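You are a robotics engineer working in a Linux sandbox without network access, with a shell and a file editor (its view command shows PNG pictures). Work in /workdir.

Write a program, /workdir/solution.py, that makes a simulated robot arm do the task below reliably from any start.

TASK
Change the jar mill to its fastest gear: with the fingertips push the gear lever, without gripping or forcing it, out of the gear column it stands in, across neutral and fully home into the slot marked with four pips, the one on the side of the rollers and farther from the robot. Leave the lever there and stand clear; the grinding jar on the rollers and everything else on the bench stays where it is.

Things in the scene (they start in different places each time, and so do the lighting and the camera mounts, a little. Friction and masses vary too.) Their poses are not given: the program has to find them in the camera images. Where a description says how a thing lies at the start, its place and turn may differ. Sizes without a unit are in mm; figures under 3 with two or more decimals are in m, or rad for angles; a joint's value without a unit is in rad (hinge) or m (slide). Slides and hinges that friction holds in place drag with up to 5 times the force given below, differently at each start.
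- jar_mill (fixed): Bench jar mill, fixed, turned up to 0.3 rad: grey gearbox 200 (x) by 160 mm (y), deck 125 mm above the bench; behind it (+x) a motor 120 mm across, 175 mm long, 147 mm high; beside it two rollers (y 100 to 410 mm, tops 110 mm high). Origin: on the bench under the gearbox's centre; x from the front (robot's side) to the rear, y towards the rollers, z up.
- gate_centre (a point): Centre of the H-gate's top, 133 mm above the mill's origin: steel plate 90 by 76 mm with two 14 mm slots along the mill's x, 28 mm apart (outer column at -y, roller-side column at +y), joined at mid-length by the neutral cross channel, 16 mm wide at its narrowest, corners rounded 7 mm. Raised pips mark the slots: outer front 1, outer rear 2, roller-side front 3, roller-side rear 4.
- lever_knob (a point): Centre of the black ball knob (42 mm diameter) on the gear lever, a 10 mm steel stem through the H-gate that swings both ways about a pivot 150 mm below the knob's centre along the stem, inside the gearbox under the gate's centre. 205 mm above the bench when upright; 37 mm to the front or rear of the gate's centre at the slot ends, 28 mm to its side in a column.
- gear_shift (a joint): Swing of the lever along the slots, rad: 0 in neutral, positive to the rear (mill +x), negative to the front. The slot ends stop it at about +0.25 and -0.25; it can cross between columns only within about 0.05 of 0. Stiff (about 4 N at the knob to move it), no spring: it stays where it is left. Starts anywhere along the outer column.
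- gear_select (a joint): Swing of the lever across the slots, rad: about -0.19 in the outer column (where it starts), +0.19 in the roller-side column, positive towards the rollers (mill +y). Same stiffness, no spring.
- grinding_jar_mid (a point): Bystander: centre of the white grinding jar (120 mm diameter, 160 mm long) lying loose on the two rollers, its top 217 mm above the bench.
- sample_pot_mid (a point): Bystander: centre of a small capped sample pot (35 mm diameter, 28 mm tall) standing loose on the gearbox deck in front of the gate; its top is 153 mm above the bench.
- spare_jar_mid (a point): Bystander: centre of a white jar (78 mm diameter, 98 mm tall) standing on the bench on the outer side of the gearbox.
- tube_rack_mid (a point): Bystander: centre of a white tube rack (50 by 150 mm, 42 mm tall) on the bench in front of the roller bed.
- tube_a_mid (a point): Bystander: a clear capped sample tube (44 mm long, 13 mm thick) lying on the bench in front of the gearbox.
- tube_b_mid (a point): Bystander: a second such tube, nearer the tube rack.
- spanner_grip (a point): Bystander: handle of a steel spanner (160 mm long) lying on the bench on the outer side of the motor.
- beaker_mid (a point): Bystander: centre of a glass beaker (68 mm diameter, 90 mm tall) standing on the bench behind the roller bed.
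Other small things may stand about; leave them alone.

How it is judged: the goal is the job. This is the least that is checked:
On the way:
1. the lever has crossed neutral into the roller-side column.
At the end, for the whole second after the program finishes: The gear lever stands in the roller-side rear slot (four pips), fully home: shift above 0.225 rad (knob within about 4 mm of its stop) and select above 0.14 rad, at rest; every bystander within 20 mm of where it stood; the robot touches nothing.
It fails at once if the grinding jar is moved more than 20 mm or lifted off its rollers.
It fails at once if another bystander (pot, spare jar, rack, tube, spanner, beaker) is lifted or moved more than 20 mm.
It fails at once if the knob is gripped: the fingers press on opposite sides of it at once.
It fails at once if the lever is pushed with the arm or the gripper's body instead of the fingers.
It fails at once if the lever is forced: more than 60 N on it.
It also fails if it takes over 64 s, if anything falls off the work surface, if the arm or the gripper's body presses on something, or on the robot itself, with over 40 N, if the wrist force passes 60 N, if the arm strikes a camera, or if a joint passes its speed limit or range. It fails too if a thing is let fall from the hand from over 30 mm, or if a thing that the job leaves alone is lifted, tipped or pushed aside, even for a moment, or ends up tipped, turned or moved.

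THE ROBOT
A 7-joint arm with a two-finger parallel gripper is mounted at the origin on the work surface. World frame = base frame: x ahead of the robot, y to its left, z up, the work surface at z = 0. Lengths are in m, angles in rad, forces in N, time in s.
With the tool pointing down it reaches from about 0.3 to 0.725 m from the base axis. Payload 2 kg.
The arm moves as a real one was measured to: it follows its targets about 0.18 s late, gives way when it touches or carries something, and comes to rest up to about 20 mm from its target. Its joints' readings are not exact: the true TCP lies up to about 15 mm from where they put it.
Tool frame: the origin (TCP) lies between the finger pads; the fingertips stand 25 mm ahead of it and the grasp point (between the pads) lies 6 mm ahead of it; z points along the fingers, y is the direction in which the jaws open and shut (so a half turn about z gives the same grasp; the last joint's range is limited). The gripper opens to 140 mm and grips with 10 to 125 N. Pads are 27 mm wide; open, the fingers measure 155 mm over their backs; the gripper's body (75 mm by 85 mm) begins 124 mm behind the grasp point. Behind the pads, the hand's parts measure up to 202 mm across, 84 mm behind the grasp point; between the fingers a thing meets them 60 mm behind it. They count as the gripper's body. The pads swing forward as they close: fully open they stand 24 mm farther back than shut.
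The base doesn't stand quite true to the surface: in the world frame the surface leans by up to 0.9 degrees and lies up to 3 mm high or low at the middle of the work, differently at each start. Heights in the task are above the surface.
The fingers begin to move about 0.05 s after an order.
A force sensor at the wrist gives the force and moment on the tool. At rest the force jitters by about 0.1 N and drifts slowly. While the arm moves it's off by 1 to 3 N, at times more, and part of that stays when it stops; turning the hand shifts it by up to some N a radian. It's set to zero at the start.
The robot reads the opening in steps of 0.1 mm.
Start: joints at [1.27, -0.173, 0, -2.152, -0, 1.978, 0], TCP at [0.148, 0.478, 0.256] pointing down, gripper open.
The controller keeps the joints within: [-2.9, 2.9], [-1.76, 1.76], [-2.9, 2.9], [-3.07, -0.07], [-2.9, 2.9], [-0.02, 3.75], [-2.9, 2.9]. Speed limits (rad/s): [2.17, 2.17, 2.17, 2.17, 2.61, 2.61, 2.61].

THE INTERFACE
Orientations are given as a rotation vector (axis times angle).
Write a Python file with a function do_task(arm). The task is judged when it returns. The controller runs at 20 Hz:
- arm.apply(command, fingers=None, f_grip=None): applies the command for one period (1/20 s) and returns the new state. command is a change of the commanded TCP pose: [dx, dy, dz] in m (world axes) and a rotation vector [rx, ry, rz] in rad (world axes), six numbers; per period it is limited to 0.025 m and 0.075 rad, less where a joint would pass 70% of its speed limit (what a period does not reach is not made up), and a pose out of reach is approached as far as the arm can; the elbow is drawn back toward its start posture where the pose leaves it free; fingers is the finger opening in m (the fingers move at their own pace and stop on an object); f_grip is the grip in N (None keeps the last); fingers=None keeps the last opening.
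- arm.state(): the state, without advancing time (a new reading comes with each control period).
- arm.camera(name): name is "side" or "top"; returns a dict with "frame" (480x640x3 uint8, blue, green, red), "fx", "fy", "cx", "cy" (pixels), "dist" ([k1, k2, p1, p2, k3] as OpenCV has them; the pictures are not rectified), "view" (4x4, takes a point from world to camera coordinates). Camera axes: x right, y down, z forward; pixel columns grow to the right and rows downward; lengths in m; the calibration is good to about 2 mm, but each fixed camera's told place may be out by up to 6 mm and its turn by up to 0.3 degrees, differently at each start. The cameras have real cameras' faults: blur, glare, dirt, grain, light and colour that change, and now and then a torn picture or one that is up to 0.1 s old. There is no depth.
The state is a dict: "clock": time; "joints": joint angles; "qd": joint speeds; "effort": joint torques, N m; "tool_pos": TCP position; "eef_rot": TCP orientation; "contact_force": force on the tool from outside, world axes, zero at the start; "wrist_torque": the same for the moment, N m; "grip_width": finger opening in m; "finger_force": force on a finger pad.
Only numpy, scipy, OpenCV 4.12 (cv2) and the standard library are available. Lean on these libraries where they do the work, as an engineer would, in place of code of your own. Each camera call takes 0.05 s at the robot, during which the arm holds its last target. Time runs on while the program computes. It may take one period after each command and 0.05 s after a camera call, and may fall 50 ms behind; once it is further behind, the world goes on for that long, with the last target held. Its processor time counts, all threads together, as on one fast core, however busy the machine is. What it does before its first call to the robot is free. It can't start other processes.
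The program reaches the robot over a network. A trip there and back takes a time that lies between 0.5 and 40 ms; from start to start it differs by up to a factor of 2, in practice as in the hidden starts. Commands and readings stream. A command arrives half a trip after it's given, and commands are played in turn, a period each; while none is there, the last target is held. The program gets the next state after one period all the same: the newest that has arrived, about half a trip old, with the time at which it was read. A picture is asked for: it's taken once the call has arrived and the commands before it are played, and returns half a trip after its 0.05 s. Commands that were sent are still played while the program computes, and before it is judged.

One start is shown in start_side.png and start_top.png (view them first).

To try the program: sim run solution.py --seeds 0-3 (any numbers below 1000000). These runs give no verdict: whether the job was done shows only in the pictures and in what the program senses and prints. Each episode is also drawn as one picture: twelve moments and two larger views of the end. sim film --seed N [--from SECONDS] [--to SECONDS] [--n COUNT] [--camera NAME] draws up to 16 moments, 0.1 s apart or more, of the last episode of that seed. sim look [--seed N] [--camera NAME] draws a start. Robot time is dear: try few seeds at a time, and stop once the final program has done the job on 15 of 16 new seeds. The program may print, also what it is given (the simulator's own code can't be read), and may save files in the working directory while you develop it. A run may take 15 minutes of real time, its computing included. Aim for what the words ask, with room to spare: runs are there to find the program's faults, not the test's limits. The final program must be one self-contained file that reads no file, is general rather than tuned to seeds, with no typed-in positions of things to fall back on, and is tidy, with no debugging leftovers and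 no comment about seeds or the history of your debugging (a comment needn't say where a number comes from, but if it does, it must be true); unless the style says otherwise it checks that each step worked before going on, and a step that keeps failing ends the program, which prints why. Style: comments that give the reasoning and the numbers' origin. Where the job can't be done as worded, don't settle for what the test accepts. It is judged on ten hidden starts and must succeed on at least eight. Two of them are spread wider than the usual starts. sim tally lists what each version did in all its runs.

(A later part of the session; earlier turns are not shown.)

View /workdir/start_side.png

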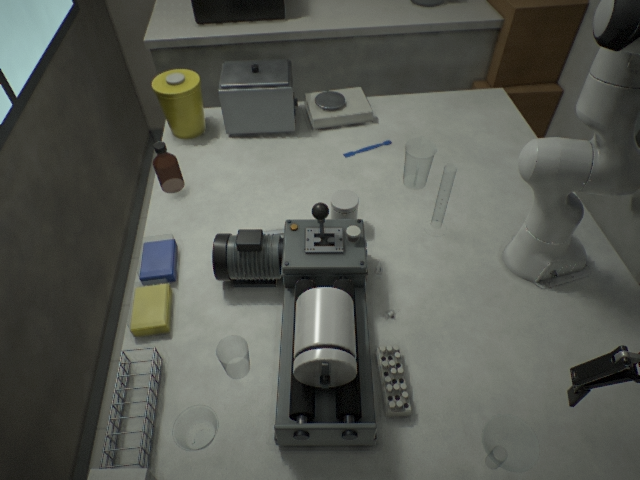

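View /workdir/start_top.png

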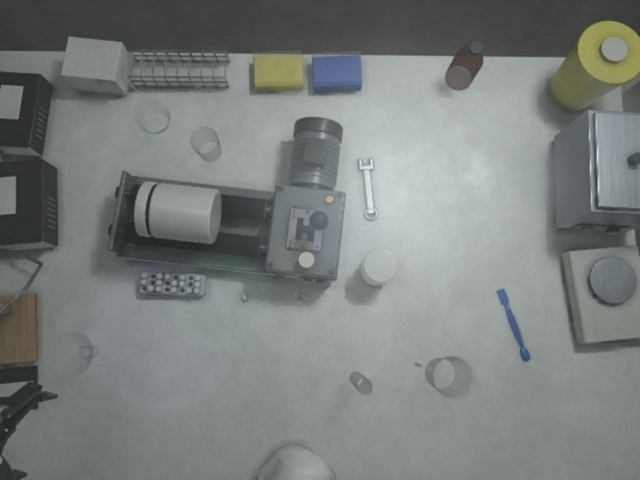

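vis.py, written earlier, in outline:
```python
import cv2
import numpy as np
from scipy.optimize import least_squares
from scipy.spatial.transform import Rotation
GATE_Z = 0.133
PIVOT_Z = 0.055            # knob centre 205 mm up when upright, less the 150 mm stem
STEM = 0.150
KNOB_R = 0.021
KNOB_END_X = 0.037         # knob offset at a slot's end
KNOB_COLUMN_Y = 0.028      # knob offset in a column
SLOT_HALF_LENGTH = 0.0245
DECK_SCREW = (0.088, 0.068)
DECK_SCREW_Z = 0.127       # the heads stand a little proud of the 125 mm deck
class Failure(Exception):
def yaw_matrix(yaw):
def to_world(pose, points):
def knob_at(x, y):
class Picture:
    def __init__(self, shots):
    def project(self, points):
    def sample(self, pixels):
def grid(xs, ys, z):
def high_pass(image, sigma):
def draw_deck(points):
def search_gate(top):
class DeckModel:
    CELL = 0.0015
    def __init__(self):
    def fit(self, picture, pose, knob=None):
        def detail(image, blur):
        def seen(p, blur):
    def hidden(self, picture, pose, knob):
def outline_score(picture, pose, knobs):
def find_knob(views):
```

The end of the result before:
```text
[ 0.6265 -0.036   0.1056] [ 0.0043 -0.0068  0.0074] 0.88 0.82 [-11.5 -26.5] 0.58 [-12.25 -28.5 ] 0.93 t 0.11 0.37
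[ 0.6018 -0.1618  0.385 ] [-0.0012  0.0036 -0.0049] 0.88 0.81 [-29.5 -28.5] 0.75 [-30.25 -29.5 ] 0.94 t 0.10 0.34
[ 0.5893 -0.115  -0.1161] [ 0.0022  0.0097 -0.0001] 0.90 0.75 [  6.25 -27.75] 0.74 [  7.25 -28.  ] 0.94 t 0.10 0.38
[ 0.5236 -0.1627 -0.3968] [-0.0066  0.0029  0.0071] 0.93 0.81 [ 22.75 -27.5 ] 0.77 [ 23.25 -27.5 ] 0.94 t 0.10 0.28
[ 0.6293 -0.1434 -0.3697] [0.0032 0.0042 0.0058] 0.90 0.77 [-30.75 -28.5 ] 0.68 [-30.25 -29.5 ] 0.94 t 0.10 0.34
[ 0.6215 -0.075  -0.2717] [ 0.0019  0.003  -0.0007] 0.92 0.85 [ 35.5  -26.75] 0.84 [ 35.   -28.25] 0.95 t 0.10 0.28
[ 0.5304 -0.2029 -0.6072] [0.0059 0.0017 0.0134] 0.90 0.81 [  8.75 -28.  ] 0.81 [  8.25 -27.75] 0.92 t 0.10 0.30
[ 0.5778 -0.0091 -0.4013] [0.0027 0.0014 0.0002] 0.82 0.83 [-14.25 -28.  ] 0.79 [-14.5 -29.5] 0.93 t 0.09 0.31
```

```bash
cd /workdir; cat vis.py > exp.py; cat >> exp.py <<'E'

import pickle,time
def do_task(arm):
    deck=DeckModel(); np.set_printoptions(precision=4,suppress=True)
    log=[];pics=[]
    top,side=[Picture([arm.camera(n) for _ in range(3)]) for n in('top','side')]
    pt,st=deck.fit(top,search_gate(top)[0]);ps,ss=deck.fit(side,search_side(deck,side,pt))
    k,_=find_knob([(top,pt),(side,ps)]);pose=(pt+ps)/2;print(pose,k)
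    S={'s':arm.state()};S['c']=S['s']['tool_pos'].copy();S['R']=Rotation.from_rotvec(S['s']['eef_rot'])
    def step(d,r=np.zeros(3),tag=''):
        S['s']=arm.apply(np.r_[d,r],fingers=0.,f_grip=20);S['c']=S['c']+d;S['R']=Rotation.from_rotvec(r)*S['R']
        log.append((tag,S['c'].copy(),S['s']))
    def move(p,yaw,T,tag):
        R=Rotation.from_rotvec([0,0,yaw])*Rotation.from_rotvec([np.pi,0,0]);r=(R*S['R'].inv()).as_rotvec();d=p-S['c']
        u=np.linspace(0,1,int(T*20)+1);u=np.diff(u*u*(3-2*u))
        for w in u:step(d*w,r*w,tag)
    def wait(n,tag):
        for _ in range(n):step(np.zeros(3),tag=tag)
    def snap():
        pics.append((arm.camera('side'),arm.camera('top'),S['s']))
        print(S['s']['clock'],'knob',find_knob([(Picture([pics[-1][0]]),ps)]))
    yaw=pose[2]+np.pi/2;M=yaw_matrix(pose[2]);K=to_world(pose,k)
    move(S['c']+[0.05,-.03,.1],1.27,.8,'up')
    move(K+[0,0,.13],yaw,2.5,'go');move(K+[0,0,.075],yaw,.7,'go');wait(15,'w1');snap()
    f0=S['s']['contact_force'].copy()
    for i in range(100):
        step(np.array([0,0,-.001]),tag='down')
        if S['s']['contact_force'][2]-f0[2]>4:break
    wait(8,'w2');z=S['s']['tool_pos'][2];print('touch',S['s']['tool_pos'],K);snap()
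    move(S['c']+[0,0,.03],yaw,.6,'up2')
    sg=-np.sign(k[0]);move(S['c']-M[:,0]*sg*.055,yaw,.8,'side')
    move(S['c']+[0,0,-.03-.031],yaw,1,'down2');wait(15,'w3');snap()
    f0=S['s']['contact_force'].copy()
    for i in range(150):
        step(M[:,0]*sg*.001,tag='push')
        if i%25==24:snap()
        if -(S['s']['contact_force']-f0)@M[:,0]*sg>28:break
    wait(10,'w4');snap()
    move(S['c']-M[:,0]*sg*.04,yaw,1,'back');wait(10,'w5');snap()
    pickle.dump((log,pics,pose,ps,k),open('data/e_%d.pkl'%time.time_ns(),'wb'))
E
sim run exp.py --seeds 1-2; ls pics data
```

```text
seed 1: ran (23.23 s, 0.19 s of it while the program computed)
  peaks (forces smoothed over 0.04 s; joint_speed as a share of its limit): {'wrist_N': 20.87, 'joint_speed': 0.41}
  printed:
    [ 0.6286 -0.0394  0.1087] [-0.0117 -0.0277  0.2019]
    5.3667 knob (array([-0.0122, -0.0282,  0.2018]), np.float32(0.8245374))
    touch [ 0.6202 -0.0627  0.2452] [ 0.6199 -0.0683  0.2019]
    7.7667 knob (array([-0.012 , -0.0282,  0.2018]), np.float32(0.80261683))
    11.0667 knob (array([-0.0122, -0.0285,  0.2018]), np.float32(0.93200356))
    12.4667 knob (array([-0.0122, -0.0282,  0.2018]), np.float32(0.9350778))
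    13.875 knob (array([-0.012 , -0.0285,  0.2018]), np.float32(0.627585))
    15.275 knob (array([-0.009 , -0.0317,  0.2013]), np.float32(0.50314474))
    16.675 knob (array([ 0.0178, -0.0257,  0.2017]), np.float32(0.45610416))
    18.075 knob (array([ 0.0328, -0.0307,  0.1981]), np.float32(0.45628083))
    19.475 knob (array([ 0.0353, -0.0267,  0.1983]), np.float32(0.5040682))
    20.125 knob (array([ 0.0355, -0.0287,  0.1979]), np.float32(0.4387307))
    21.775 knob (array([ 0.0343, -0.0242,  0.199 ]), np.float32(0.45624664))
seed 2: ran (23.16 s, 0.2 s of it while the program computed)
  peaks (forces smoothed over 0.04 s; joint_speed as a share of its limit): {'wrist_N': 26.04, 'joint_speed': 0.38}
  printed:
    [ 0.5903 -0.1101 -0.1161] [ 0.0068 -0.0282  0.2022]
    5.3833 knob (array([ 0.0075, -0.029 ,  0.202 ]), np.float32(0.8078138))
    touch [ 0.5943 -0.1331  0.245 ] [ 0.5938 -0.1389  0.2022]
    7.6833 knob (array([ 0.0075, -0.029 ,  0.202 ]), np.float32(0.83882475))
    10.9833 knob (array([ 0.0073, -0.0282,  0.2021]), np.float32(0.91495776))
    12.3833 knob (array([ 0.0073, -0.0282,  0.2021]), np.float32(0.9127547))
    13.7833 knob (array([ 0.0065, -0.0285,  0.2021]), np.float32(0.6051669))
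    15.1833 knob (array([ 0.0003, -0.031 ,  0.2018]), np.float32(0.5629648))
    16.5833 knob (array([-0.0255, -0.0295,  0.1998]), np.float32(0.61440337))
    17.9833 knob (array([-0.034 , -0.0292,  0.1981]), np.float32(0.52079135))
    19.3833 knob (array([-0.0342, -0.0287,  0.1982]), np.float32(0.48832193))
    20.0417 knob (array([-0.0322, -0.0287,  0.1986]), np.float32(0.521227))
    21.6917 knob (array([-0.0327, -0.0297,  0.1983]), np.float32(0.4969839))
seed 1 drawn, picture: /workdir/pics/film_10_1.png
seed 2 drawn, picture: /workdir/pics/film_10_2.png
2 run
data:
c_1799218527580759266.pkl
c_1799218527638158023.pkl
c_1799218527652857622.pkl
c_1799218527797196523.pkl
c_1799218537100147249.pkl
c_1799218537154012045.pkl
c_1799218537211908542.pkl
c_1799218537429895799.pkl
e_1799218794312099528.pkl
e_1799218795774190440.pkl

pics:
film_10_1.png
film_10_2.png
```

```bash
cd /workdir; cat > pe.py <<'E'
import pickle,glob
from vis import *
np.set_printoptions(precision=1,suppress=True,linewidth=150)
rows=[]
for f in sorted(glob.glob('data/e_*')):
    log,pics,pose,ps,k=pickle.load(open(f,'rb'));M=yaw_matrix(pose[2]);o=np.r_[pose[:2],0]
    for i,(t,c,s) in enumerate(log):
        if i%4==0 and i>60 or t=='w2':print(t,'%.2f'%s['clock'],(c-o)@M*1e3,(s['tool_pos']-o)@M*1e3,s['contact_force']@M,np.degrees(Rotation.from_rotvec(s['eef_rot']).as_matrix()[:2,2]@M[:2,:2]),s['grip_width'])
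    u,v=Picture([pics[0][0]]).project(to_world(ps,np.array([0,0,.24]))).astype(int)
    rows.append(np.hstack([cv2.resize(pics[i][0]['frame'][v-70:v+60,u-48:u+48],None,fx=4,fy=4,interpolation=cv2.INTER_CUBIC) for i in(0,1,2,5,10)]))
cv2.imwrite('m.png',np.vstack(rows))
E
python3 pe.py
```

View /workdir/m.png

View /workdir/pics/film_10_1.png

```text
go 3.88 [  6.2 -27.6 332.2] [-15.1 -10.3 327.7] [0.  0.  0.8] [0.7 0.9] 0.0
go 4.08 [  6.8 -28.2 325.7] [  0.4 -26.9 325.2] [ 1.  -1.4 -0.1] [0.3 0.1] 0.0
go 4.28 [  6.8 -28.2 304.7] [  3.5 -26.1 320.7] [1.  0.4 0.6] [-0.   0.1] 0.0
go 4.48 [  6.8 -28.2 283.7] [  3.5 -24.  307.4] [-0.7  0.4  1.1] [-0.6  0.3] 0.0
w1 4.68 [  6.8 -28.2 277.2] [  4.3 -23.9 285. ] [-0.1 -0.8  0.5] [-0.8  0.4] 0.0
w1 4.88 [  6.8 -28.2 277.2] [  3.9 -22.8 274.4] [ 0.6 -0.4 -0. ] [-1.   0.7] 0.0
w1 5.08 [  6.8 -28.2 277.2] [  4.7 -21.9 273. ] [ 0.3 -0.1 -0.3] [-1.  1.] 0.0
w1 5.28 [  6.8 -28.2 277.2] [  5.  -22.  271.7] [-0.1 -0.3  0.3] [-1.1  1.1] 0.0
down 5.63 [  6.8 -28.2 275.2] [  5.3 -22.2 270.6] [-0.4 -0.2  0.3] [-1.1  1.1] 0.0
down 5.83 [  6.8 -28.2 271.2] [  5.9 -22.  270.3] [-0.1 -0.1  0.6] [-1.   1.1] 0.0
down 6.03 [  6.8 -28.2 267.2] [  6.6 -22.2 268.8] [-0.3  0.3  0.6] [-1.   1.2] 0.0
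down 6.23 [  6.8 -28.2 263.2] [  6.7 -22.4 264.9] [ 0.4 -0.3  0.1] [-1.   1.2] 0.0
down 6.43 [  6.8 -28.2 259.2] [  6.6 -22.3 260.8] [ 0.2 -0.1  0. ] [-1.   1.2] 0.0
down 6.63 [  6.8 -28.2 255.2] [  6.5 -22.3 256.8] [-0.4 -0.3  0. ] [-1.   1.2] 0.0
down 6.83 [  6.8 -28.2 251.2] [  6.3 -22.2 253. ] [ 0.4 -0.1  0.4] [-0.9  1.3] 0.0
down 7.03 [  6.8 -28.2 247.2] [  6.1 -22.2 249.1] [-0.2  0.1  0.2] [-0.9  1.3] 0.0
down 7.23 [  6.8 -28.2 243.2] [  5.9 -22.1 245.4] [-0.5 -0.4  1.3] [-0.9  1.3] 0.0
w2 7.33 [  6.8 -28.2 242.2] [  6.5 -22.4 245.1] [-1.1  0.1  3.1] [-0.8  1.3] 0.0
w2 7.38 [  6.8 -28.2 242.2] [  6.5 -22.4 245. ] [-0.9  0.1  3.8] [-0.8  1.3] 0.0
w2 7.43 [  6.8 -28.2 242.2] [  6.6 -22.4 245. ] [-1.  -0.1  4.6] [-0.8  1.3] 0.0
w2 7.48 [  6.8 -28.2 242.2] [  6.6 -22.4 245. ] [-1.2  0.2  4. ] [-0.8  1.3] 0.0
w2 7.53 [  6.8 -28.2 242.2] [  6.6 -22.4 245. ] [-1.  -0.1  4.3] [-0.8  1.3] 0.0
w2 7.58 [  6.8 -28.2 242.2] [  6.6 -22.4 245. ] [-1.   0.2  4.3] [-0.8  1.3] 0.0
w2 7.63 [  6.8 -28.2 242.2] [  6.6 -22.4 245. ] [-1.2 -0.   3.9] [-0.8  1.3] 0.0
w2 7.68 [  6.8 -28.2 242.2] [  6.6 -22.4 245. ] [-1.1 -0.3  4.1] [-0.8  1.3] 0.0
up2 7.98 [  6.8 -28.2 246.8] [  6.5 -22.4 245. ] [-1.  -0.   3.8] [-0.8  1.4] 0.0
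up2 8.18 [  6.8 -28.2 260.9] [  6.6 -22.  245.5] [-0.2 -0.3  0. ] [-0.7  1.4] 0.0
up2 8.38 [  6.8 -28.2 271.6] [  7.9 -21.9 250.6] [ 0.4 -0.1 -0.2] [-0.3  1.3] 0.0
side 8.58 [ 11.8 -28.3 272.2] [  8.6 -21.8 262. ] [ 0.1 -0.4 -0.7] [0.2 1.3] 0.0
side 8.78 [ 29.1 -28.2 272.2] [ 10.6 -21.3 267.1] [-0.2 -0.5 -0.5] [0.5 1.4] 0.0
side 8.98 [ 49.  -28.3 272.2] [ 21.3 -20.9 270.3] [-0.7 -0.4  0.6] [0.6 1.3] 0.0
side 9.18 [ 61.1 -28.3 272.2] [ 39.9 -21.5 269.3] [ 0.7  0.1 -0.8] [0.5 1. ] 0.0
down2 9.38 [ 61.7 -28.3 268.5] [ 54.5 -22.3 266.3] [-0.  -0.2  0.3] [0.4 0.9] 0.0
down2 9.58 [ 61.7 -28.3 255. ] [ 58.1 -22.7 262.6] [ 0.5 -0.2 -0. ] [0.2 0.9] 0.0
down2 9.78 [ 61.7 -28.3 237.1] [ 57.3 -22.6 254.9] [-0.5 -0.5  0.3] [-0.5  1. ] 0.0
down2 9.98 [ 61.7 -28.3 220.7] [ 58.9 -22.8 238.5] [-0.1 -0.2  0.5] [-0.7  1.1] 0.0
down2 10.18 [ 61.7 -28.3 211.6] [ 59.5 -22.7 220.1] [-0.4 -1.  -0.6] [-0.8  1.1] 0.0
w3 10.38 [ 61.7 -28.3 211.2] [ 58.9 -22.3 210. ] [-0.2  0.1 -0.2] [-0.9  1.2] 0.0
w3 10.58 [ 61.7 -28.3 211.2] [ 58.9 -22.  209.2] [ 0.3 -0.6 -0.1] [-0.9  1.3] 0.0
w3 10.78 [ 61.7 -28.3 211.2] [ 58.9 -22.  209.1] [ 0.1 -0.1  0. ] [-0.9  1.3] 0.0
w3 10.98 [ 61.7 -28.3 211.2] [ 59.  -22.  209.1] [ 0.2 -0.3 -0.1] [-0.9  1.3] 0.0
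push 11.33 [ 57.7 -28.3 211.2] [ 58.9 -22.  209. ] [ 0.1 -0.2 -0.2] [-0.9  1.3] 0.0
push 11.53 [ 53.7 -28.3 211.2] [ 58.5 -22.4 207.8] [ 0.3 -0.3 -0.2] [-0.9  1.3] 0.0
push 11.73 [ 49.7 -28.3 211.2] [ 56.4 -22.8 206. ] [ 0.4  0.  -0.1] [-1.   1.3] 0.0
push 11.93 [ 45.7 -28.3 211.2] [ 52.7 -22.8 206.2] [ 0.3 -0.   0.5] [-1.   1.3] 0.0
push 12.13 [ 41.7 -28.3 211.2] [ 48.6 -22.7 206.8] [ 0.4  0.2 -0.8] [-1.   1.3] 0.0
push 12.33 [ 37.7 -28.3 211.2] [ 44.5 -22.7 206.8] [ 0.7 -0.2  0. ] [-1.   1.3] 0.0
push 12.68 [ 33.7 -28.3 211.2] [ 38.7 -22.5 206.9] [-0.1 -0.4  0.5] [-1.   1.3] 0.0
push 12.88 [ 29.7 -28.3 211.2] [ 36.2 -22.4 206.6] [0.2 0.2 0.1] [-1.   1.4] 0.0
push 13.08 [ 25.7 -28.3 211.2] [ 32.5 -22.5 206.5] [ 0.4 -0.1 -0.3] [-1.   1.4] 0.0
push 13.28 [ 21.7 -28.3 211.2] [ 28.5 -22.5 206.7] [0.3 0.5 0. ] [-1.   1.4] 0.0
push 13.48 [ 17.7 -28.3 211.2] [ 24.5 -22.4 206.8] [ 0.  -0.2  0.1] [-1.   1.4] -0.0
push 13.68 [ 13.7 -28.3 211.2] [ 23.8 -22.4 207. ] [ 2.4  0.1 -0.5] [-0.6  1.4] -0.0
push 14.03 [  9.7 -28.3 211.2] [ 22.8 -22.2 207.2] [ 3.8 -0.3 -1.6] [0.1 1.3] -0.0
push 14.23 [  5.7 -28.3 211.2] [ 22.3 -22.2 207.3] [ 4.5  0.1 -1.2] [0.2 1.3] -0.0
push 14.43 [  1.7 -28.3 211.2] [ 21.6 -22.2 207.4] [ 5.6 -0.1 -1.7] [0.6 1.3] -0.0
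push 14.63 [ -2.3 -28.3 211.2] [ 20.9 -22.1 207.5] [ 6.9  0.2 -1.5] [1.  1.3] -0.0
push 14.83 [ -6.3 -28.3 211.2] [ 19.1 -22.1 207.7] [ 6.5 -0.3 -1.7] [1.2 1.3] -0.0
push 15.03 [-10.3 -28.3 211.2] [ 15.6 -22.1 208.1] [ 6.6 -0.4 -1.4] [1.3 1.3] -0.0
push 15.38 [-14.3 -28.3 211.2] [  8.8 -22.1 208.6] [ 6.8  0.2 -1.3] [1.3 1.3] -0.0
push 15.58 [-18.3 -28.3 211.2] [  6.5 -22.1 208.6] [ 6.7  0.  -1. ] [1.2 1.3] -0.0
push 15.78 [-22.3 -28.3 211.2] [  3.5 -22.1 208.7] [ 6.8  0.1 -1. ] [1.3 1.3] -0.0
push 15.98 [-26.3 -28.3 211.2] [ -0.4 -22.1 208.7] [ 7.2 -0.3 -1.3] [1.2 1.3] -0.0
push 16.18 [-30.3 -28.3 211.2] [ -4.5 -22.1 208.6] [ 7.1 -0.1 -1.6] [1.2 1.3] -0.0
push 16.38 [-34.3 -28.3 211.2] [ -8.6 -21.9 208.5] [ 6.8 -0.5 -1.5] [1.2 1.3] -0.0
push 16.58 [-38.3 -28.3 211.2] [-12.7 -21.8 208.2] [ 6.8 -0.1 -1.9] [1.2 1.3] -0.0
push 16.93 [-42.3 -28.3 211.2] [-18.2 -21.6 207.6] [ 6.7 -0.7 -1.8] [1.1 1.3] -0.0
push 17.13 [-46.3 -28.3 211.2] [-19.9 -21.5 207.5] [ 8.1 -0.1 -3.2] [1.3 1.3] -0.0
push 17.33 [-50.3 -28.3 211.2] [-20.3 -21.5 207.5] [ 9.2  0.3 -3.3] [1.7 1.3] -0.0
push 17.53 [-54.3 -28.3 211.2] [-20.6 -21.4 207.5] [11.1  0.2 -4.2] [2.1 1.2] -0.0
push 17.73 [-58.3 -28.3 211.2] [-20.9 -21.3 207.6] [12.3 -0.1 -4.5] [2.5 1.2] -0.0
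push 17.93 [-62.3 -28.3 211.2] [-21.5 -21.2 207.7] [13.  -1.3 -2.4] [2.8 1.1] -0.0
push 18.28 [-66.3 -28.3 211.2] [-21.9 -21.2 207.9] [15.4  0.6 -4.9] [3.4 1.1] -0.0
push 18.48 [-70.3 -28.3 211.2] [-22.1 -21.1 207.9] [16.4  0.7 -5.6] [3.7 1. ] -0.0
push 18.68 [-74.3 -28.3 211.2] [-22.4 -21.1 208. ] [18.4  0.4 -6.5] [4.1 1. ] -0.0
push 18.88 [-78.3 -28.3 211.2] [-22.7 -21.  208. ] [19.6  0.7 -7.3] [4.4 0.9] -0.0
push 19.08 [-82.3 -28.3 211.2] [-22.9 -20.9 208. ] [20.9  0.6 -8. ] [4.8 0.9] -0.0
push 19.28 [-86.3 -28.3 211.2] [-23.2 -20.8 208.1] [22.4  0.9 -8.5] [5.2 0.8] -0.0
w4 19.64 [-88.3 -28.3 211.2] [-23.6 -20.7 208.2] [24.2  0.7 -9.6] [5.8 0.8] -0.0
w4 19.84 [-88.3 -28.3 211.2] [-23.6 -20.7 208.2] [24.2  0.6 -9.2] [5.9 0.8] -0.0
w4 20.04 [-88.3 -28.3 211.2] [-23.6 -20.7 208.2] [24.3  0.7 -9.3] [5.9 0.8] -0.0
back 20.39 [-84.1 -28.3 211.2] [-23.6 -20.7 208.2] [24.   0.7 -9.5] [5.9 0.8] -0.0
back 20.59 [-74.2 -28.3 211.2] [-23.5 -20.6 208.2] [23.6 -0.  -9.2] [5.9 0.8] -0.0
back 20.79 [-62.3 -28.3 211.2] [-23.2 -20.3 208.4] [18.4  1.  -7. ] [5.9 0.8] -0.0
back 20.99 [-52.4 -28.3 211.2] [-25.  -18.4 210.1] [14.2  0.9 -5.4] [5.3 0.9] -0.0
back 21.19 [-48.3 -28.3 211.2] [-24.5 -18.5 210.1] [10.6  0.7 -2.7] [4.5 1. ] -0.0
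w5 21.39 [-48.3 -28.3 211.2] [-24.3 -18.6 210. ] [10.2  0.8 -2.6] [3.9 1. ] -0.0
w5 21.59 [-48.3 -28.3 211.2] [-24.3 -18.6 210. ] [10.2  0.7 -2.4] [3.9 1.1] -0.0
go 3.87 [-12.2 -27.1 332. ] [-30.2  -9.8 326.8] [ 0.2 -0.2 -1. ] [0.6 0.5] 0.0
go 4.07 [-11.7 -27.8 325.4] [-18.  -26.4 325. ] [1.2 0.5 0.1] [ 0.2 -0. ] 0.0
go 4.27 [-11.7 -27.8 304.4] [-14.9 -25.1 320.6] [0.9 0.2 0.7] [-0.1  0.1] 0.0
go 4.47 [-11.7 -27.7 283.4] [-14.1 -22.6 307. ] [0.5 0.7 0.4] [-0.6  0.5] 0.0
w1 4.67 [-11.7 -27.7 276.9] [-12.9 -22.4 284.3] [ 1.  -0.1 -1.2] [-0.8  0.7] 0.0
w1 4.87 [-11.7 -27.7 276.9] [-13.2 -21.3 273.8] [ 0.7  0.2 -0.2] [-0.9  1.1] 0.0
w1 5.07 [-11.7 -27.7 276.9] [-12.6 -21.4 272.4] [0.2 0.1 0.3] [-0.9  1.2] 0.0
w1 5.27 [-11.7 -27.7 276.9] [-12.3 -21.6 271.1] [0.5 0.9 0.1] [-1.   1.2] 0.0
down 5.62 [-11.7 -27.7 274.9] [-12.2 -21.8 270.5] [0.1 0.5 0.3] [-1.   1.3] 0.0
down 5.82 [-11.7 -27.7 270.9] [-11.6 -21.7 270.2] [ 0.1  0.3 -0. ] [-0.9  1.2] 0.0
down 6.02 [-11.7 -27.7 266.9] [-10.9 -22.  268.5] [0.2 0.8 0. ] [-0.9  1.2] 0.0
down 6.22 [-11.7 -27.7 262.9] [-10.9 -22.2 264.4] [0.1 0.9 0.5] [-0.9  1.3] 0.0
down 6.42 [-11.7 -27.7 258.9] [-11.  -22.1 260.3] [0.4 0.7 0.3] [-0.9  1.3] 0.0
down 6.62 [-11.7 -27.7 254.9] [-11.1 -22.1 256.3] [ 0.5  0.6 -0.2] [-0.9  1.3] 0.0
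down 6.82 [-11.7 -27.7 250.9] [-11.2 -22.1 252.4] [ 0.6  0.8 -0.6] [-0.8  1.4] 0.0
down 7.02 [-11.7 -27.7 246.9] [-11.4 -22.  248.6] [0.8 0.1 0.2] [-0.8  1.4] 0.0
down 7.22 [-11.7 -27.7 242.9] [-11.3 -22.1 245.3] [-0.3  0.6  4.1] [-0.8  1.4] -0.0
w2 7.42 [-11.7 -27.7 239.9] [-11.  -22.2 245.2] [-1.2  0.4  4.6] [-0.7  1.4] -0.0
w2 7.47 [-11.7 -27.7 239.9] [-10.9 -22.3 245.2] [-1.2  0.4  5.6] [-0.7  1.4] -0.0
w2 7.52 [-11.7 -27.7 239.9] [-10.8 -22.3 245.2] [-1.5  0.6  5.5] [-0.7  1.4] -0.0
w2 7.57 [-11.7 -27.7 239.9] [-10.9 -22.3 245.2] [-1.6  0.7  5.3] [-0.7  1.4] -0.0
w2 7.62 [-11.7 -27.7 239.9] [-10.9 -22.3 245.2] [-1.5  0.9  5.2] [-0.7  1.4] -0.0
w2 7.67 [-11.7 -27.7 239.9] [-10.9 -22.3 245.2] [-1.3  0.5  5.3] [-0.7  1.4] -0.0
w2 7.72 [-11.7 -27.7 239.9] [-10.9 -22.3 245.2] [-1.2  0.6  5.5] [-0.7  1.4] -0.0
w2 7.77 [-11.7 -27.7 239.9] [-10.9 -22.3 245.2] [-1.2  0.6  5.4] [-0.7  1.4] -0.0
up2 7.97 [-11.7 -27.7 240.5] [-10.9 -22.3 245.2] [-1.   0.5  5.4] [-0.7  1.4] -0.0
up2 8.17 [-11.7 -27.7 251.2] [-10.8 -22.2 245.4] [-0.9  0.6  3.5] [-0.7  1.4] -0.0
up2 8.37 [-11.7 -27.7 265.3] [-10.6 -21.7 246.4] [-0.1  0.2  0.3] [-0.6  1.4] -0.0
side 8.57 [-12.4 -27.7 269.9] [ -9.2 -21.8 254.3] [ 0.3  0.4 -0.5] [0.  1.3] -0.0
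side 8.77 [-24.5 -27.7 269.9] [ -9.7 -21.9 262.3] [0.9 0.6 0.1] [0.4 1.3] -0.0
side 8.97 [-44.4 -27.7 269.9] [-14.8 -23.7 264.5] [ 0.8  0.1 -0.3] [0.2 1.2] -0.0
side 9.17 [-61.7 -27.7 269.9] [-33.3 -24.6 264.8] [ 0.5  0.3 -0.4] [-0.5  1.3] -0.0
down2 9.37 [-66.7 -27.7 269.5] [-54.3 -23.7 267.2] [-0.1 -0.4  0. ] [-1.   1.5] -0.0
down2 9.57 [-66.7 -27.7 260.4] [-63.9 -22.2 267.9] [0.2 0.6 0.8] [-0.9  1.6] -0.0
down2 9.77 [-66.7 -27.7 244. ] [-64.9 -21.4 259.4] [0.2 0.4 1.1] [-0.8  1.6] -0.0
down2 9.97 [-66.7 -27.7 226.1] [-66.7 -20.9 244.2] [ 0.   0.4 -0.9] [-0.7  1.5] -0.0
down2 10.17 [-66.7 -27.7 212.6] [-68.4 -20.6 227.2] [0.3 0.8 1. ] [-0.6  1.5] -0.0
w3 10.37 [-66.7 -27.7 208.9] [-69.1 -20.6 212.8] [0.6 0.1 0.1] [-0.7  1.5] -0.0
w3 10.57 [-66.7 -27.7 208.9] [-69.5 -20.4 207.7] [ 0.4  0.8 -0.4] [-0.8  1.5] -0.0
w3 10.77 [-66.7 -27.7 208.9] [-69.3 -20.4 207.7] [ 0.6  0.4 -0.1] [-0.8  1.5] -0.0
w3 10.97 [-66.7 -27.7 208.9] [-69.3 -20.4 207.7] [0.6 0.6 0.1] [-0.8  1.5] -0.0
push 11.32 [-64.7 -27.7 208.9] [-69.3 -20.3 207.7] [0.7 0.4 0.1] [-0.8  1.5] -0.0
push 11.52 [-60.8 -27.7 208.9] [-68.8 -20.  207.8] [0.8 0.  0.2] [-0.7  1.5] -0.0
push 11.72 [-56.8 -27.8 208.9] [-68.  -19.2 207.6] [ 0.4 -0.2 -0. ] [-0.6  1.5] -0.0
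push 11.92 [-52.8 -27.8 208.9] [-66.4 -18.6 206.7] [ 0.2  0.4 -0. ] [-0.6  1.5] -0.0
push 12.12 [-48.8 -27.8 208.9] [-62.4 -18.7 206.5] [ 0.6  0.6 -0.2] [-0.5  1.4] -0.0
push 12.32 [-44.8 -27.8 208.9] [-57.7 -19.1 206.2] [ 0.3  0.1 -0.1] [-0.3  1.4] -0.0
push 12.68 [-40.8 -27.8 208.9] [-49.6 -19.6 205.8] [0.5 0.9 0.9] [-0.1  1.3] -0.0
push 12.88 [-36.8 -27.8 208.9] [-47.4 -19.8 205.6] [ 0.4  0.5 -0.1] [-0.1  1.3] -0.0
push 13.07 [-32.8 -27.8 208.9] [-43.5 -19.9 205.9] [0.2 1.  0.1] [0.1 1.3] -0.0
push 13.28 [-28.8 -27.8 208.9] [-38.7 -20.  205.7] [ 0.8  0.8 -0. ] [0.3 1.2] -0.0
push 13.47 [-24.8 -27.8 208.9] [-33.9 -20.2 205.4] [0.  0.4 0.3] [0.4 1.2] -0.0
push 13.68 [-20.8 -27.8 208.9] [-31.5 -20.  205.1] [-1.3  0.4  0.5] [0.2 1.2] -0.0
push 13.88 [-16.8 -27.8 208.9] [-30.4 -19.7 205. ] [-2.   0.7  0.4] [-0.1  1.3] -0.0
push 14.22 [-12.8 -27.8 208.9] [-28.6 -18.9 204.7] [-3.1  1.   0.8] [-0.5  1.4] -0.0
push 14.43 [ -8.8 -27.8 208.9] [-28.  -19.  204.8] [-4.4  0.8  0.9] [-0.8  1.4] -0.0
push 14.62 [ -4.8 -27.8 208.9] [-27.3 -19.  204.9] [-5.5  1.2  1.5] [-1.2  1.4] -0.0
push 14.82 [ -0.8 -27.8 208.9] [-26.6 -19.1 205. ] [-6.7  0.7  2.2] [-1.6  1.5] -0.0
push 15.03 [  3.2 -27.8 208.9] [-24.7 -19.2 205.3] [-7.   0.1  2.1] [-1.8  1.5] -0.0
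push 15.22 [  7.2 -27.8 208.9] [-21.  -19.4 205.7] [-7.   0.9  1.8] [-1.8  1.5] -0.0
push 15.57 [ 11.2 -27.8 208.9] [-14.6 -19.7 206.3] [-7.   0.8  2.3] [-1.7  1.4] -0.0
push 15.78 [ 15.2 -27.8 208.9] [-11.9 -19.7 206.5] [-6.8  1.1  1.7] [-1.7  1.4] -0.0
push 15.97 [ 19.2 -27.8 208.9] [ -8.  -19.8 206.6] [-7.   0.5  2.7] [-1.7  1.4] -0.0
push 16.18 [ 23.2 -27.8 208.9] [ -3.8 -19.8 206.6] [-7.   1.2  2.6] [-1.7  1.4] -0.0
push 16.38 [ 27.2 -27.8 208.9] [  0.4 -19.9 206.5] [-6.5  0.5  2.8] [-1.7  1.4] -0.0
push 16.57 [ 31.2 -27.8 208.9] [  4.6 -19.9 206.4] [-6.3  1.2  2.2] [-1.7  1.4] -0.0
push 16.93 [ 35.2 -27.8 208.9] [ 11.3 -20.  205.8] [-5.9  1.1  2.3] [-1.7  1.4] -0.0
push 17.12 [ 39.2 -27.8 208.9] [ 13.5 -19.9 205.6] [-6.4  1.4  1.8] [-1.7  1.5] -0.0
push 17.32 [ 43.2 -27.8 208.9] [ 16.7 -19.9 205.2] [-6.5  0.8  0.8] [-1.8  1.5] -0.0
push 17.52 [ 47.2 -27.8 208.9] [ 20.3 -19.9 204.7] [-7.   0.9  2.6] [-1.9  1.5] -0.0
push 17.73 [ 51.2 -27.8 208.9] [ 20.5 -20.  204.8] [-8.3  1.8  1.9] [-2.4  1.6] -0.0
push 17.93 [ 55.2 -27.8 208.9] [ 20.8 -20.  204.9] [-9.6  1.5  2.5] [-2.9  1.6] -0.0
push 18.27 [ 59.2 -27.8 208.9] [ 21.2 -20.1 205. ] [-11.3   1.1   3.2] [-3.7  1.7] -0.00013
push 18.48 [ 63.2 -27.8 208.9] [ 21.4 -20.1 205. ] [-12.6   1.    3.2] [-4.   1.7] -0.00013
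push 18.68 [ 67.2 -27.8 208.9] [ 21.6 -20.1 205.1] [-13.5   1.    3.1] [-4.4  1.8] -0.00013
push 18.88 [ 71.2 -27.8 208.9] [ 21.8 -20.2 205.1] [-14.9   1.1   3.5] [-4.9  1.8] -0.00013
push 19.07 [ 75.2 -27.8 208.9] [ 22.1 -20.2 205.2] [-16.2   0.8   3.6] [-5.4  1.9] -0.00013
push 19.27 [ 79.2 -27.8 208.9] [ 22.3 -20.3 205.3] [-17.2   1.2   3.9] [-6.   1.9] -0.00013
push 19.48 [ 83.2 -27.8 208.9] [ 22.5 -20.3 205.3] [-18.6   1.4   4. ] [-6.5  2. ] -0.00013
w4 19.82 [ 83.2 -27.8 208.9] [ 22.7 -20.4 205.4] [-20.1   1.5   4.5] [-7.2  2.1] -0.00013
w4 20.02 [ 83.2 -27.8 208.9] [ 22.7 -20.4 205.4] [-20.1   1.6   4.2] [-7.2  2.1] -0.00013
back 20.38 [ 82.1 -27.8 208.9] [ 22.7 -20.4 205.4] [-20.3   1.3   4.4] [-7.2  2.1] -0.00013
back 20.57 [ 74.6 -27.8 208.9] [ 22.7 -20.4 205.4] [-20.2   1.5   4.1] [-7.2  2.1] -0.00013
back 20.77 [ 63.2 -27.8 208.9] [ 22.4 -20.3 205.3] [-18.    1.2   5.1] [-7.3  2.1] -0.00013
back 20.98 [ 51.9 -27.8 208.9] [ 21.9 -20.3 205.3] [-13.9   1.2   4.3] [-6.7  2. ] -0.00013
back 21.18 [ 44.4 -27.8 208.9] [ 21.3 -20.3 205.1] [-10.1   1.6   2.4] [-5.5  1.7] -0.00013
w5 21.38 [ 43.2 -27.8 208.9] [ 20.9 -20.4 205. ] [-8.7  2.   2.3] [-4.5  1.5] -0.00013
w5 21.57 [ 43.2 -27.8 208.9] [ 20.8 -20.3 205. ] [-8.3  2.4  2.6] [-4.1  1.5] -0.00013
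w5 21.77 [ 43.2 -27.8 208.9] [ 20.8 -20.3 204.9] [-8.1  2.3  2.6] [-4.1  1.5] -0.00013
```

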